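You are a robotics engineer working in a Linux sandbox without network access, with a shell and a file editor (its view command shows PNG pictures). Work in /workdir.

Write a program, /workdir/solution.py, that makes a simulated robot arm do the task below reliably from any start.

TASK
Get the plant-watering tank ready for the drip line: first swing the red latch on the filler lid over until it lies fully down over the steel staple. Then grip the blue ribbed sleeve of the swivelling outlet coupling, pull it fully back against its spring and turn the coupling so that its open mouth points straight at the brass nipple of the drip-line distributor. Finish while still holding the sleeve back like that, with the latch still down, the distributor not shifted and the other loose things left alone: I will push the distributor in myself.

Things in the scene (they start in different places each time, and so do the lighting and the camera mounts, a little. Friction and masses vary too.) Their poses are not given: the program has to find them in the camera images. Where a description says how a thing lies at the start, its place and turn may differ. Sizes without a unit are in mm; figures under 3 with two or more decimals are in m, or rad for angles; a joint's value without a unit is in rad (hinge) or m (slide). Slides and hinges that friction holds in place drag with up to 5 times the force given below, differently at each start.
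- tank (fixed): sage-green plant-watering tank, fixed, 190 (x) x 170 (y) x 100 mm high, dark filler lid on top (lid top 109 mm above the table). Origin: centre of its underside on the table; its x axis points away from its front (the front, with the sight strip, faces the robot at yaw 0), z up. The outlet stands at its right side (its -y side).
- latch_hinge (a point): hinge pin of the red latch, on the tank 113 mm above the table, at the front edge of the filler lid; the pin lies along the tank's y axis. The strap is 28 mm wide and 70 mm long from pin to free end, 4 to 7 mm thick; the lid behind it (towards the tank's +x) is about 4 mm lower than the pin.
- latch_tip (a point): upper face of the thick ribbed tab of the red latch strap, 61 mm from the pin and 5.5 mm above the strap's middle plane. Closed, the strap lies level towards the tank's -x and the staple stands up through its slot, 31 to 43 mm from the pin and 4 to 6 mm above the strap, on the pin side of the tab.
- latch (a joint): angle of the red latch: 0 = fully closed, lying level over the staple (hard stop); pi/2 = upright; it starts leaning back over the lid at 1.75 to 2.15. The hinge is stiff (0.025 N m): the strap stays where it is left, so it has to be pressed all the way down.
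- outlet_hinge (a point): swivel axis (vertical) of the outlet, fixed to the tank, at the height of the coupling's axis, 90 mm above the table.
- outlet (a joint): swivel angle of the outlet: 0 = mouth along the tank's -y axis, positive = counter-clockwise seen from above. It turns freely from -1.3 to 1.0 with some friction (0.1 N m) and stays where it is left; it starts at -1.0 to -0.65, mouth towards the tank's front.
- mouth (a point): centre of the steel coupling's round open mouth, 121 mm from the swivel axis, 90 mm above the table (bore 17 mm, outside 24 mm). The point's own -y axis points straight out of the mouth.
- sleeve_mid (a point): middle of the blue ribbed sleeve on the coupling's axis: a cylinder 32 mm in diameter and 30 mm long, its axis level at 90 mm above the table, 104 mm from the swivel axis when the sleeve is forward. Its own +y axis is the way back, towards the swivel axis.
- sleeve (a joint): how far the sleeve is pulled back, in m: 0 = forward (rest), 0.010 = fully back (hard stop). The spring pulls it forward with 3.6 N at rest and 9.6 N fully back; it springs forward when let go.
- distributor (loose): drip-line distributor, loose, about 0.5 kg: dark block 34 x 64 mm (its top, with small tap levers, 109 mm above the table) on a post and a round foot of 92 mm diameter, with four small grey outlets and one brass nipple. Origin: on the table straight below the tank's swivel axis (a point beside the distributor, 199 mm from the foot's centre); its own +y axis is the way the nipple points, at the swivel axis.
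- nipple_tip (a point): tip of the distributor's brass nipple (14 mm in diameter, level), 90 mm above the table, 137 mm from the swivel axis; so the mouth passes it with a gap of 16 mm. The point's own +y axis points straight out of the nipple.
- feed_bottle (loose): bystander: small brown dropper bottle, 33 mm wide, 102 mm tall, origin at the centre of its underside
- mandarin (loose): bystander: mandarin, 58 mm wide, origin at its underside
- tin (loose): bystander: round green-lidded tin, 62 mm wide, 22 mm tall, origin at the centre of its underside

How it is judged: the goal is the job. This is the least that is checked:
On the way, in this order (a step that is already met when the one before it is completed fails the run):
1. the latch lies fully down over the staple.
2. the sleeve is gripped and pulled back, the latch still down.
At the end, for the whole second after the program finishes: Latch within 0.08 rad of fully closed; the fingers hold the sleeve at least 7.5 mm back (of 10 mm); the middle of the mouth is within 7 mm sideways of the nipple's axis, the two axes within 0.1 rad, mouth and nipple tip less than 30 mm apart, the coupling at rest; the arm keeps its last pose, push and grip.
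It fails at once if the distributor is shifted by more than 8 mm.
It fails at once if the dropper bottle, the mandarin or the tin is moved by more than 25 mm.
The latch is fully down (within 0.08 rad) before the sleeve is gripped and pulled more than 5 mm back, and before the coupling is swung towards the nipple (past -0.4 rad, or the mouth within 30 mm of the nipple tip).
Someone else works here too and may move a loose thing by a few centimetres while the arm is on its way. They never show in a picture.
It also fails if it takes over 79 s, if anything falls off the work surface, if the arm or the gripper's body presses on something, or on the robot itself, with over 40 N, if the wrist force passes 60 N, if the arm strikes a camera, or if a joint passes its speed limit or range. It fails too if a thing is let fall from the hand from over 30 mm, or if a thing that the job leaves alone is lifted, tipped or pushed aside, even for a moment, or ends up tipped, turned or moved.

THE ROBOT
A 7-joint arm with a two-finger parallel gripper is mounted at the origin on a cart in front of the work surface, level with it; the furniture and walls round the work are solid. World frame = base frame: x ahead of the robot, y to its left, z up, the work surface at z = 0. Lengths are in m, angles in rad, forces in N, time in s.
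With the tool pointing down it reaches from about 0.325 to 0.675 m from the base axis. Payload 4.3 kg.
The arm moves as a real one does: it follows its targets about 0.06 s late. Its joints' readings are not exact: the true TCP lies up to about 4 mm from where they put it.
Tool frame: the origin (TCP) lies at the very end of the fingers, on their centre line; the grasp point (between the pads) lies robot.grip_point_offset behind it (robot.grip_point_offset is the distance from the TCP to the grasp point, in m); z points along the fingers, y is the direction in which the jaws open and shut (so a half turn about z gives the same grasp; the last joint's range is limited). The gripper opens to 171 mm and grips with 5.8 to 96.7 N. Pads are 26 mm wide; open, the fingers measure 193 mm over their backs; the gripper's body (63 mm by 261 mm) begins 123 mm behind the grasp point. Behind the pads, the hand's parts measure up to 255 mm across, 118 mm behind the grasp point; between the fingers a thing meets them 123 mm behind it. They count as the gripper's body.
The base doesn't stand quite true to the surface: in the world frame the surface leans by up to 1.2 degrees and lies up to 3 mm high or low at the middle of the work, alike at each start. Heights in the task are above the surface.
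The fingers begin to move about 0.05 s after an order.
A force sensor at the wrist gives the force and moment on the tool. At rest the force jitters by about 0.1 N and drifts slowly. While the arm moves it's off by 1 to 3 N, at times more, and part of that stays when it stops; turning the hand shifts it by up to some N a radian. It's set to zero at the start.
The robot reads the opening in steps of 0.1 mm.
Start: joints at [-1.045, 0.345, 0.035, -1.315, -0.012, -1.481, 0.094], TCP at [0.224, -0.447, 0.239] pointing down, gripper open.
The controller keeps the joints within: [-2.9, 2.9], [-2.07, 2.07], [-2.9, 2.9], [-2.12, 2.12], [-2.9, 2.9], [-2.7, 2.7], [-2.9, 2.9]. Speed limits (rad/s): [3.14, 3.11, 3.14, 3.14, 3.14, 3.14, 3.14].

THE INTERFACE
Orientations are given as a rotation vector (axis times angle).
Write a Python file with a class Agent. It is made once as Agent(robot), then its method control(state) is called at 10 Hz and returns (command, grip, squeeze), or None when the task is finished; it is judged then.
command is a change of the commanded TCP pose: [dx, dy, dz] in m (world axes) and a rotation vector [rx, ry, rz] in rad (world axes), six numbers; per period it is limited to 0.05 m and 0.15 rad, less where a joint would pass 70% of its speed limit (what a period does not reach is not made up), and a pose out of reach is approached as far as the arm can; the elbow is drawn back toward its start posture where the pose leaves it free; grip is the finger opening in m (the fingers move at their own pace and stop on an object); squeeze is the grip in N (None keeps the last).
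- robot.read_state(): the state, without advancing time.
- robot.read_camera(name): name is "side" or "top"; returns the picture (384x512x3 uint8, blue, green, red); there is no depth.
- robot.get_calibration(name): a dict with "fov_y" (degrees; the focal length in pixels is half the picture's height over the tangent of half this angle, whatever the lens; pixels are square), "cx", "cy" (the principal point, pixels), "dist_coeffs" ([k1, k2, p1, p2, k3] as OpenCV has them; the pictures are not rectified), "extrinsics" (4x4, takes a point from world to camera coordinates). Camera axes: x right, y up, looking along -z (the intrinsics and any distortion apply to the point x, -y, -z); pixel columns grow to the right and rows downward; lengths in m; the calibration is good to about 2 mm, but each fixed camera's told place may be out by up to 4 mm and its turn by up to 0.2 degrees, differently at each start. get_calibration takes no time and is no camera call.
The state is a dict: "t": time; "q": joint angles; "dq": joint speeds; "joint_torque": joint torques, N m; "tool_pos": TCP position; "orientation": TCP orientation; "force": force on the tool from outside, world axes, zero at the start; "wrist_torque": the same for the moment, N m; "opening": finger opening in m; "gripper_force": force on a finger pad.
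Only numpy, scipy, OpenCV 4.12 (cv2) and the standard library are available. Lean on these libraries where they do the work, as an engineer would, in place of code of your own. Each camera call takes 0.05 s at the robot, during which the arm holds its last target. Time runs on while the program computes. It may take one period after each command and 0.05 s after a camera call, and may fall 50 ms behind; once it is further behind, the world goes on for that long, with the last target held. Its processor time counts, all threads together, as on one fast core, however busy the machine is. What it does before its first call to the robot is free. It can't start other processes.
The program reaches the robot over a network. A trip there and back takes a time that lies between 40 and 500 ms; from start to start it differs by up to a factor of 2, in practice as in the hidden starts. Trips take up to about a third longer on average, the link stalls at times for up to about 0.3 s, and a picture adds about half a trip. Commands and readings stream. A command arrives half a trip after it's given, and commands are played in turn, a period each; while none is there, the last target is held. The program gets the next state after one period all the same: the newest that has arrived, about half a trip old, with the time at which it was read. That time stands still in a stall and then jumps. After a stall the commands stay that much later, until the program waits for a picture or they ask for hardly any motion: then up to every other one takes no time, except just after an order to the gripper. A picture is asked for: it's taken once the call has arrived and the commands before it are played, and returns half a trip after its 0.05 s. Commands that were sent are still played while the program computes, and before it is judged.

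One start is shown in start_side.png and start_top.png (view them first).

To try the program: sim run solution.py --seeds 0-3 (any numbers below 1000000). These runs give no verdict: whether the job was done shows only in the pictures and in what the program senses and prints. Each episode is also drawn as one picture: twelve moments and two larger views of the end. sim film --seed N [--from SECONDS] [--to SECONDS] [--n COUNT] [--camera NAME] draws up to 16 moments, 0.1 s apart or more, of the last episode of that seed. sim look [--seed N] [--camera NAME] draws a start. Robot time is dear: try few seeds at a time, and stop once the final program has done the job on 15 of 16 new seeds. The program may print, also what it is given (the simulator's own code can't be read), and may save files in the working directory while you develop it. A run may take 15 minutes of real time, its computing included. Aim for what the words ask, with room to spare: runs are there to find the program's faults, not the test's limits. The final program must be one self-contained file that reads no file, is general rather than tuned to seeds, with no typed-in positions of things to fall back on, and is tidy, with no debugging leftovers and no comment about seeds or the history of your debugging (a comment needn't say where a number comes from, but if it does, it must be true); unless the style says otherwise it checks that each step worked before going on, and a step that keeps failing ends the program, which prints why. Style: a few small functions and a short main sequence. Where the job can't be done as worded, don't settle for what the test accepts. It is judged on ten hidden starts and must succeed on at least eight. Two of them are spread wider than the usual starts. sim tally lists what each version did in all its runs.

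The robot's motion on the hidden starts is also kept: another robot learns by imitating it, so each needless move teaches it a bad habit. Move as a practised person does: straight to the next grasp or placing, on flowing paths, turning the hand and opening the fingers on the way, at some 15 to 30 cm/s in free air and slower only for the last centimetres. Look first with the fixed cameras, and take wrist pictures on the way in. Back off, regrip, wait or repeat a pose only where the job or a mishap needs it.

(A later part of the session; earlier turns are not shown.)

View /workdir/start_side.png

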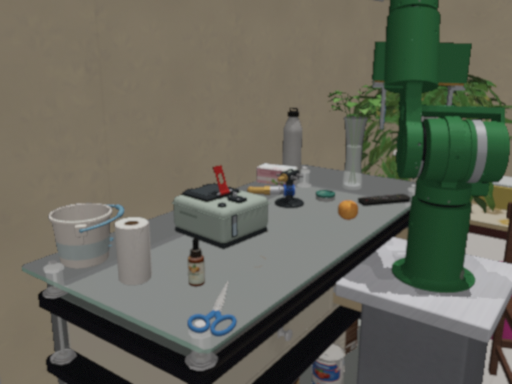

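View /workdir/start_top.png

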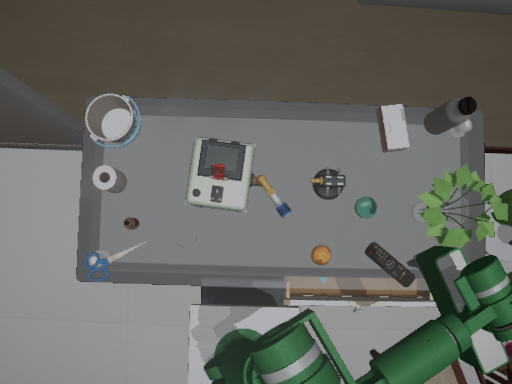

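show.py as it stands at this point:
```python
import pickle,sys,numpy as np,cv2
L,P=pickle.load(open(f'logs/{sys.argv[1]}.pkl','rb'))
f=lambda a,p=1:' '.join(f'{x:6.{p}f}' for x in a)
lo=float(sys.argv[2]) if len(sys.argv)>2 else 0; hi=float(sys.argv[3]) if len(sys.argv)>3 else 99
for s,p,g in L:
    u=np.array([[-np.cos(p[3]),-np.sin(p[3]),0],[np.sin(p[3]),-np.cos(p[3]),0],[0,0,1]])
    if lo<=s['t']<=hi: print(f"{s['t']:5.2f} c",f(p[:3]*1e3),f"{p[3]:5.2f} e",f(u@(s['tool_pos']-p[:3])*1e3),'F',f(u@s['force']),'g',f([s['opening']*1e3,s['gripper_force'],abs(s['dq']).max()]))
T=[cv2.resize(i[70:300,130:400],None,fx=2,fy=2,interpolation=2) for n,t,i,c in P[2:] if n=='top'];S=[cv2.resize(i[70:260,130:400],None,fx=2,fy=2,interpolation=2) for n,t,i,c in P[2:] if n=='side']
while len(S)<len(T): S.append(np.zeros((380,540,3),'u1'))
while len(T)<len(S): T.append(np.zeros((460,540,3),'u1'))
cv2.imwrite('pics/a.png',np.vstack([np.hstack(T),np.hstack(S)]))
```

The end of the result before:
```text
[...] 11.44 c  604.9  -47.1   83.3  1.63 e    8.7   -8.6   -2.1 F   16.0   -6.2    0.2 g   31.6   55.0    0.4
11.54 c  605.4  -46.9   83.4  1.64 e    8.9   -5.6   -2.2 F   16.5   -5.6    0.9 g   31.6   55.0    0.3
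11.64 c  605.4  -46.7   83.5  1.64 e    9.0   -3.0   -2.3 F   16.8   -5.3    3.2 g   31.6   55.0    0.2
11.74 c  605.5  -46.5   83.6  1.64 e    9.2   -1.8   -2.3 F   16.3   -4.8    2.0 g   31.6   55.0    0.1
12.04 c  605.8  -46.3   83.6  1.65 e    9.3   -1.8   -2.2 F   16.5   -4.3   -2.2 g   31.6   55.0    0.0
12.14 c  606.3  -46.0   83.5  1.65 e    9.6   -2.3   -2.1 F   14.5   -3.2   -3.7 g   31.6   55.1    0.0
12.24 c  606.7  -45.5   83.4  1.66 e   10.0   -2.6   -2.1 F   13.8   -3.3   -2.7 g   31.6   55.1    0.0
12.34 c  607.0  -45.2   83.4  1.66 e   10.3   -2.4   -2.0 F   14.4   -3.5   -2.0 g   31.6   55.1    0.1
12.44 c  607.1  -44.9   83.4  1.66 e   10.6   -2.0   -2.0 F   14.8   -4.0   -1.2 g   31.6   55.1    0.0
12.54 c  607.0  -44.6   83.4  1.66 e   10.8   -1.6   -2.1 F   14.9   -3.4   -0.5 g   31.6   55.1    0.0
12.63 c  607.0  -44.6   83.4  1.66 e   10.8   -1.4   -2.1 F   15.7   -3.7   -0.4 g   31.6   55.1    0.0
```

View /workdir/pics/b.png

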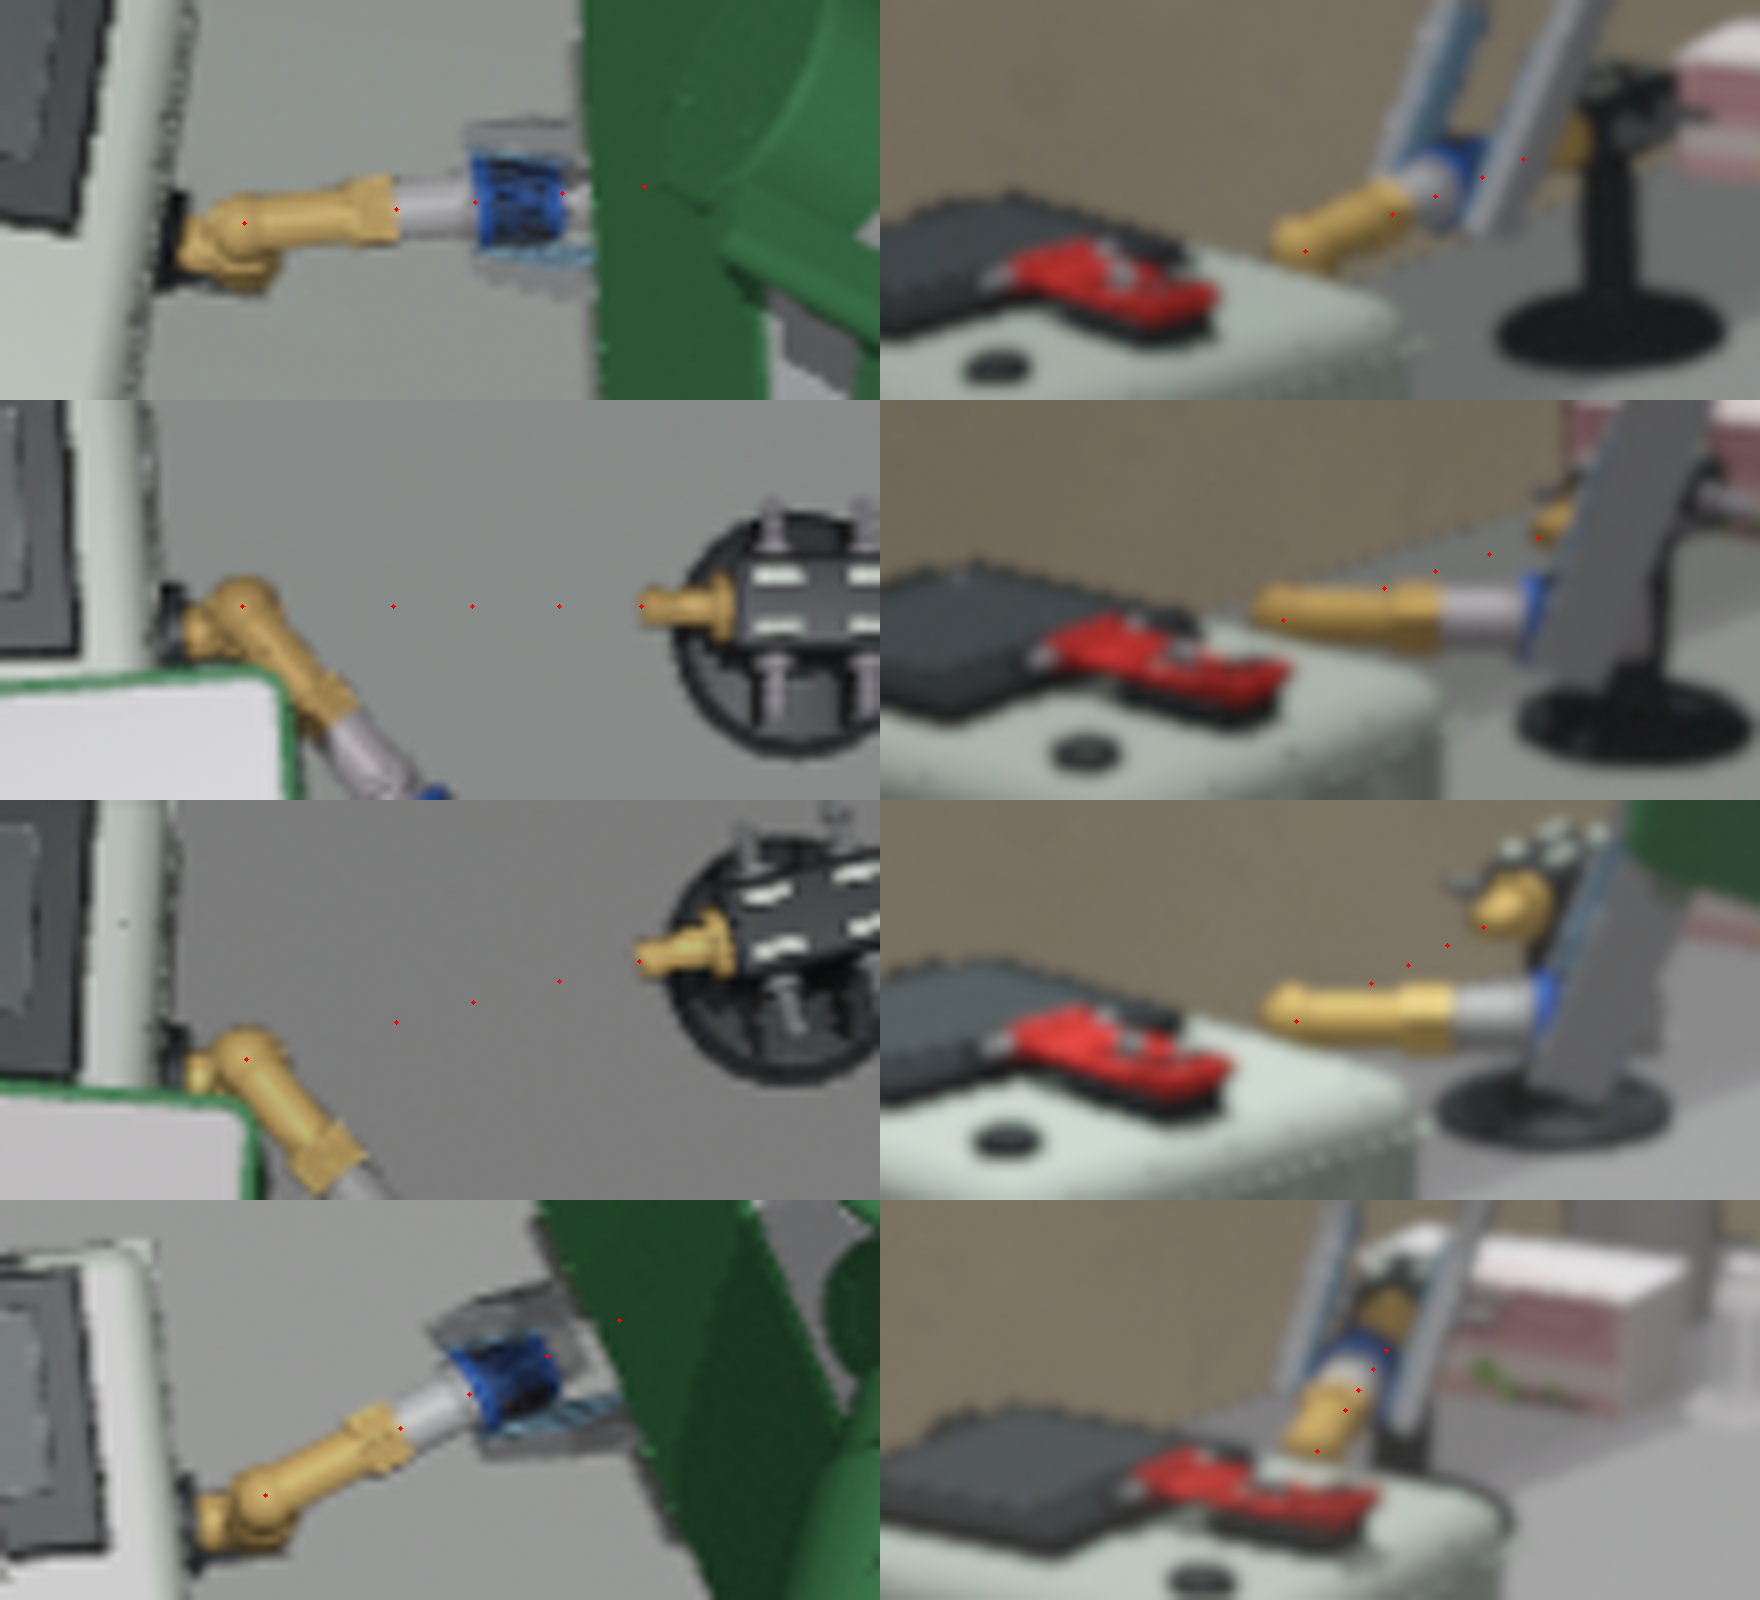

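```bash
cd /workdir; for k in 2 3 4; do echo == $k; python3 show.py $k 4.6 6.1 | tail -9; echo; python3 show.py $k 7.9 10.8; done
```

```text
== 2
 5.24 c  446.2  153.4  122.1  0.06 e    0.4    0.3    3.4 F    0.6    0.7    0.2 g    4.0    0.3    0.1
 5.34 c  446.2  153.4  120.9  0.06 e    0.6    0.4    2.7 F    0.1   -0.3    0.3 g    4.0    0.2    0.1
 5.44 c  446.2  153.4  119.7  0.06 e    0.7    0.4    3.0 F    0.7   -0.2    0.8 g    4.0    0.3    0.1
 5.54 c  446.2  153.4  118.5  0.06 e    0.6    0.5    3.0 F    0.4    0.0   -0.1 g    4.0    0.3    0.1
 5.64 c  446.2  153.4  117.3  0.06 e    0.4    0.5    3.0 F    0.6    0.3    0.4 g    4.0    0.3    0.1
 5.74 c  446.2  153.4  116.1  0.06 e    0.1    0.4    3.1 F    0.7   -0.1    0.7 g    4.0    0.3    0.1
 5.84 c  446.2  153.4  114.9  0.06 e    0.1    0.4    3.3 F    2.6    0.3    8.3 g    4.0    4.3    0.1
 5.94 c  446.2  153.4  114.9  0.06 e    0.1    0.4    2.8 F    4.7   -0.2   17.0 g    4.0    8.7    0.1
 6.04 c  446.2  153.4  117.3  0.06 e    0.1    0.4   -0.0 F    6.7   -0.0   25.2 g    4.0   12.7    0.1

 7.98 c  453.7  -19.8   87.1  0.66 e    8.9    2.2   30.2 F    1.3   -0.3    0.3 g   70.0    0.0    0.3
 8.08 c  455.8  -18.3   80.3  0.66 e    6.9    2.4   25.1 F   -0.7    0.0    0.0 g   70.0    0.0    0.3
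 8.18 c  456.4  -17.8   78.0  0.66 e    3.5    2.4   16.1 F    0.9    0.7   -0.6 g   70.0    0.0    0.3
 8.28 c  456.4  -17.8   78.0  0.66 e    0.5    1.3    7.0 F    0.0   -0.5   -0.3 g   70.0    0.0    0.2
 8.38 c  456.4  -17.8   78.0  0.66 e   -0.6    0.1    2.3 F    0.5   -0.1   -0.1 g   70.0    0.0    0.1
 8.62 c  456.4  -17.8   78.0  0.66 e   -0.2    0.5    1.2 F    0.3   -0.3   -0.4 g   46.1    0.0    0.0
 8.72 c  456.4  -17.8   78.0  0.66 e    0.0   -0.1    0.9 F    4.2   -6.7    4.5 g   32.3    2.7    0.0
 8.82 c  457.8  -16.7   78.0  0.66 e    2.0   -0.1    0.8 F    2.1   -3.5    6.0 g   30.3   54.5    0.0
 8.93 c  459.3  -15.6   78.0  0.66 e    3.8   -0.1    0.8 F    2.0   -3.2    6.0 g   30.3   54.5    0.0
 9.03 c  460.7  -14.5   78.0  0.66 e    5.4   -0.1    0.6 F    3.8   -1.7   16.4 g   30.3   54.5    0.0
 9.12 c  462.1  -13.4   78.0  0.66 e    6.4   -0.2    0.5 F    4.9   -4.5   20.3 g   30.3   54.6    0.0
 9.22 c  463.6  -12.3   78.0  0.66 e    6.9   -0.2    0.5 F    5.7   -5.7   21.6 g   30.3   54.7    0.0
 9.32 c  465.0  -11.2   78.0  0.66 e    7.0   -0.3    0.5 F    7.1   -4.1   21.3 g   30.3   54.8    0.0
 9.43 c  466.4  -10.1   78.0  0.66 e    7.1   -0.4    0.5 F    8.1   -5.0   23.0 g   30.3   54.8    0.0
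 9.53 c  467.8   -9.0   78.0  0.66 e    7.3   -0.5    0.5 F    8.9   -4.7   24.1 g   30.3   54.8    0.0
 9.62 c  469.3   -7.9   78.0  0.66 e    7.6   -0.5    0.5 F    9.6   -5.3   25.2 g   30.3   54.8    0.0
 9.72 c  469.6   -8.3   79.0  0.66 e    6.3   -1.2   -0.5 F   17.7   -8.2   32.0 g   30.3   54.9    0.0
 9.82 c  469.6   -8.3   79.0  0.66 e    6.2   -0.8   -0.7 F   26.7  -12.1   41.9 g   30.3   55.2    0.0
== 3
 5.26 c  495.4  174.1  123.1 -0.07 e   -0.0    0.3   11.6 F    0.6   -0.1    1.9 g    4.0    0.4    0.2
 5.36 c  495.4  174.1  122.9 -0.07 e    0.1    0.3    4.6 F    0.7    0.6   -0.5 g    4.0    0.3    0.1
 5.45 c  495.4  174.1  121.7 -0.07 e    0.3    0.4    2.7 F    0.3   -0.8    0.4 g    4.0    0.3    0.1
 5.56 c  495.4  174.1  120.5 -0.07 e    0.8    0.7    2.9 F    0.1   -0.6    0.3 g    4.0    0.2    0.1
 5.65 c  495.4  174.1  119.3 -0.07 e    1.3    1.1    3.5 F    0.0   -0.2    0.4 g    4.0    0.2    0.1
 5.74 c  495.4  174.1  118.1 -0.07 e    1.6    1.2    4.0 F    0.3   -0.3    0.8 g    4.0    0.3    0.1
 5.86 c  495.4  174.1  116.9 -0.07 e    1.6    1.2    3.8 F    1.1   -0.2    1.1 g    4.0    0.3    0.1
 5.96 c  495.4  174.1  115.7 -0.07 e    1.0    0.9    4.1 F    1.1    0.3    0.6 g    4.0    0.3    0.1
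 6.06 c  495.4  174.1  114.5 -0.07 e    0.6    0.7    4.4 F    2.4    0.3    5.2 g    4.0    2.8    0.1

 7.93 c  464.2   -3.7  142.6  0.63 e  -17.1  -17.8    9.2 F    0.7   -0.1   -0.8 g   70.0    0.0    1.1
 8.04 c  467.6   -9.1  133.0  0.65 e   -9.0  -14.3   17.9 F    1.3   -0.2    0.9 g   70.0    0.0    1.0
 8.13 c  472.6  -10.6  121.6  0.66 e   -1.7  -11.3   27.7 F    0.7   -1.7    1.6 g   70.0    0.0    1.0
 8.23 c  478.0  -10.5  110.1  0.66 e    4.5   -7.2   33.1 F   -0.3    0.2    0.2 g   70.0    0.0    0.9
 8.33 c  483.5  -10.4   98.5  0.66 e    7.6   -5.1   33.3 F    0.2   -0.4   -1.3 g   70.0    0.0    0.5
 8.44 c  488.5  -10.3   88.0  0.66 e    5.7   -6.3   30.4 F   -1.2   -2.2   -0.4 g   70.0    0.0    0.4
 8.54 c  491.6  -10.3   81.5  0.66 e    4.7   -4.3   25.3 F    0.9   -1.6   -0.6 g   70.0    0.0    0.4
 8.64 c  492.6  -10.2   79.3  0.66 e    2.1   -1.4   16.5 F   -0.5   -0.4   -0.5 g   70.0    0.0    0.3
 8.73 c  492.6  -10.2   79.3  0.66 e   -0.8    0.4    8.7 F    0.5    0.4   -0.6 g   70.0    0.0    0.2
 8.84 c  492.6  -10.2   79.3  0.66 e   -1.2    0.7    3.1 F    0.3   -0.1   -0.8 g   70.0    0.0    0.1
 9.09 c  492.6  -10.2   79.3  0.66 e   -0.3    0.6    1.5 F    0.2   -0.5   -0.2 g   43.8    0.0    0.0
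 9.19 c  494.0   -9.1   79.3  0.66 e    1.7    0.0    1.1 F   -1.0    0.7   -1.5 g   31.5   54.9    0.0
 9.28 c  495.4   -8.0   79.3  0.66 e    3.5    0.1    1.0 F    0.6   -1.5    2.0 g   31.5   54.9    0.0
 9.39 c  496.9   -6.9   79.3  0.66 e    5.2    0.3    0.6 F    4.4   -5.5   19.9 g   31.5   54.9    0.0
 9.48 c  498.3   -5.8   79.3  0.66 e    6.1    1.0    0.6 F    5.3   -7.4   20.8 g   31.5   55.0    0.0
 9.59 c  499.7   -4.7   79.3  0.66 e    6.6    1.7    0.6 F    5.9  -10.7   22.7 g   31.5   55.2    0.0
 9.68 c  501.1   -3.6   79.3  0.66 e    6.6    1.6    0.6 F    6.9  -10.8   23.6 g   31.5   55.2    0.0
 9.79 c  502.5   -2.5   79.3  0.66 e    6.4    1.6    0.6 F    8.1  -11.5   24.4 g   31.5   55.3    0.0
 9.88 c  504.0   -1.4   79.3  0.66 e    6.6    1.7    0.6 F    9.0  -11.6   25.2 g   31.5   55.4    0.0
 9.99 c  505.4   -0.3   79.3  0.66 e    6.4    1.9    0.6 F   10.1  -12.8   26.0 g   31.5   55.4    0.0
10.08 c  505.4   -0.9   80.5  0.67 e    5.4    1.4   -0.9 F   23.8  -12.6   39.2 g   31.5   55.6    0.0
10.18 c  505.4   -0.9   80.5  0.67 e    5.2    1.6   -1.1 F   34.7  -13.3   49.6 g   31.6   55.8    0.0
== 4
 5.00 c  415.7   61.8  121.7  0.12 e    0.5    0.3    2.4 F   -0.1   -0.2   -0.4 g    4.0    0.2    0.1
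 5.09 c  415.7   61.8  120.5  0.12 e    0.9    0.4    2.8 F   -0.3   -0.3    0.1 g    4.0    0.1    0.1
 5.21 c  415.7   61.8  119.3  0.12 e    1.3    0.4    3.2 F    0.1   -0.3    0.4 g    4.0    0.1    0.1
 5.30 c  415.7   61.8  118.1  0.12 e    1.2    0.4    3.4 F    0.3   -0.2   -0.1 g    4.0    0.1    0.1
 5.40 c  415.7   61.8  116.9  0.12 e    0.9    0.4    3.4 F    0.1   -0.0    0.2 g    4.0    0.1    0.1
 5.50 c  415.7   61.8  115.7  0.12 e    0.6    0.4    3.5 F    0.9   -0.4    0.2 g    4.0    0.1    0.1
 5.60 c  415.7   61.8  114.5  0.12 e    0.4    0.4    3.7 F    1.6   -0.5    5.5 g    4.0    2.7    0.1
 5.70 c  415.7   61.8  114.5  0.12 e    0.5    0.4    3.1 F    4.1   -1.3   17.2 g    4.0    8.7    0.1
 5.80 c  415.7   61.8  116.9  0.12 e    0.5    0.4    0.3 F    6.4   -2.0   26.5 g    4.0   13.3    0.1

 7.92 c  443.1 -119.2   86.9  0.84 e    9.9   -3.6   30.6 F    0.4   -0.5   -0.4 g   70.0    0.0    0.3
 8.01 c  445.9 -118.5   80.4  0.84 e    8.0   -3.3   27.3 F   -0.3   -0.2    0.2 g   70.0    0.0    0.3
 8.12 c  446.9 -118.2   78.2  0.84 e    3.9   -1.6   16.3 F    0.0   -1.1    0.2 g   70.0    0.0    0.3
 8.22 c  446.9 -118.2   78.2  0.84 e    1.1   -0.6    6.2 F   -0.9    0.6   -0.8 g   70.0    0.0    0.2
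 8.32 c  446.9 -118.2   78.2  0.84 e    0.1   -0.1    1.1 F    0.1   -0.6   -0.2 g   70.0    0.0    0.1
 8.60 c  446.9 -118.2   78.2  0.84 e    0.4    0.3    0.2 F    0.0   -0.7   -0.1 g   42.6    0.0    0.0
 8.70 c  448.1 -116.9   78.2  0.84 e    2.4   -0.5   -0.3 F    1.2   -0.2   -2.7 g   31.5   55.0    0.0
 8.80 c  449.3 -115.6   78.2  0.84 e    4.2   -0.5   -0.3 F    1.6   -0.6   -1.9 g   31.5   55.0    0.0
 8.90 c  450.5 -114.2   78.2  0.84 e    5.9   -0.5   -0.3 F    3.4   -2.4   -1.1 g   31.5   55.0    0.1
 9.00 c  451.7 -112.9   78.2  0.84 e    6.9   -0.5   -0.3 F    4.3   -3.4   -2.8 g   31.5   55.0    0.1
 9.10 c  452.9 -111.6   78.2  0.84 e    7.1   -0.5   -0.2 F    5.5   -2.2   -5.3 g   31.5   55.0    0.1
 9.19 c  454.1 -110.2   78.2  0.84 e    7.6   -0.6   -0.2 F    5.8   -1.0   -7.3 g   31.5   55.0    0.1
 9.30 c  455.3 -108.9   78.2  0.84 e    8.0   -0.6   -0.2 F    7.0   -0.7   -4.3 g   31.5   55.0    0.1
 9.40 c  456.6 -107.6   78.2  0.84 e    8.3   -0.7   -0.3 F    7.7   -0.8   -0.5 g   31.5   55.0    0.1
 9.50 c  457.8 -106.2   78.2  0.84 e    8.7   -0.8   -0.4 F    9.3   -1.1    2.4 g   31.5   55.0    0.1
 9.60 c  459.0 -104.9   78.2  0.84 e    9.0   -0.9   -0.4 F    9.7   -1.9    2.7 g   31.5   55.0    0.1
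 9.71 c  459.2 -105.4   78.6  0.84 e    8.1   -1.4   -0.9 F   21.8   -5.5   12.7 g   31.5   55.0    0.1
 9.80 c  459.7 -107.0   79.2  0.86 e    7.1   -3.0   -1.6 F   30.5   -9.0   19.4 g   31.5   55.0    0.1
 9.90 c  460.9 -109.4   79.7  0.89 e    5.9   -5.2   -2.1 F   33.8  -11.0   17.3 g   31.5   55.0    0.1
 9.98 c  463.5 -111.6   80.0  0.93 e    5.7   -8.0   -2.2 F   21.2  -10.6    7.4 g   31.5   55.0    0.3
10.10 c  467.1 -113.9   79.9  0.98 e    5.5  -10.9   -1.9 F   17.1   -7.5   -1.5 g   31.5   55.1    0.5
10.19 c  471.5 -116.2   79.8  1.04 e    5.3  -13.8   -1.7 F   14.3   -6.6   -5.5 g   31.5   55.1    0.6
10.29 c  476.7 -118.5   79.6  1.11 e    5.2  -15.8   -1.4 F   13.3   -6.3   -5.6 g   31.5   55.1    0.7
10.40 c  482.6 -120.5   79.5  1.18 e    5.2  -17.0   -1.3 F   11.9   -7.0   -4.4 g   31.5   55.1    0.7
10.51 c  488.9 -122.3   79.4  1.26 e    5.1  -17.7   -1.2 F   12.4   -9.6   -2.2 g   31.5   55.1    0.7
10.61 c  495.6 -123.8   79.3  1.34 e    4.8  -18.3   -1.0 F   14.9  -11.6   -2.1 g   31.5   55.0    0.7
10.70 c  502.5 -124.6   79.3  1.42 e    4.4  -19.6   -0.9 F   13.5  -12.8   -2.5 g   31.5   55.0    0.6
10.80 c  509.4 -124.8   79.2  1.51 e    4.4  -19.8   -0.8 F   12.3  -12.5   -1.4 g   31.5   55.0    0.6
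```

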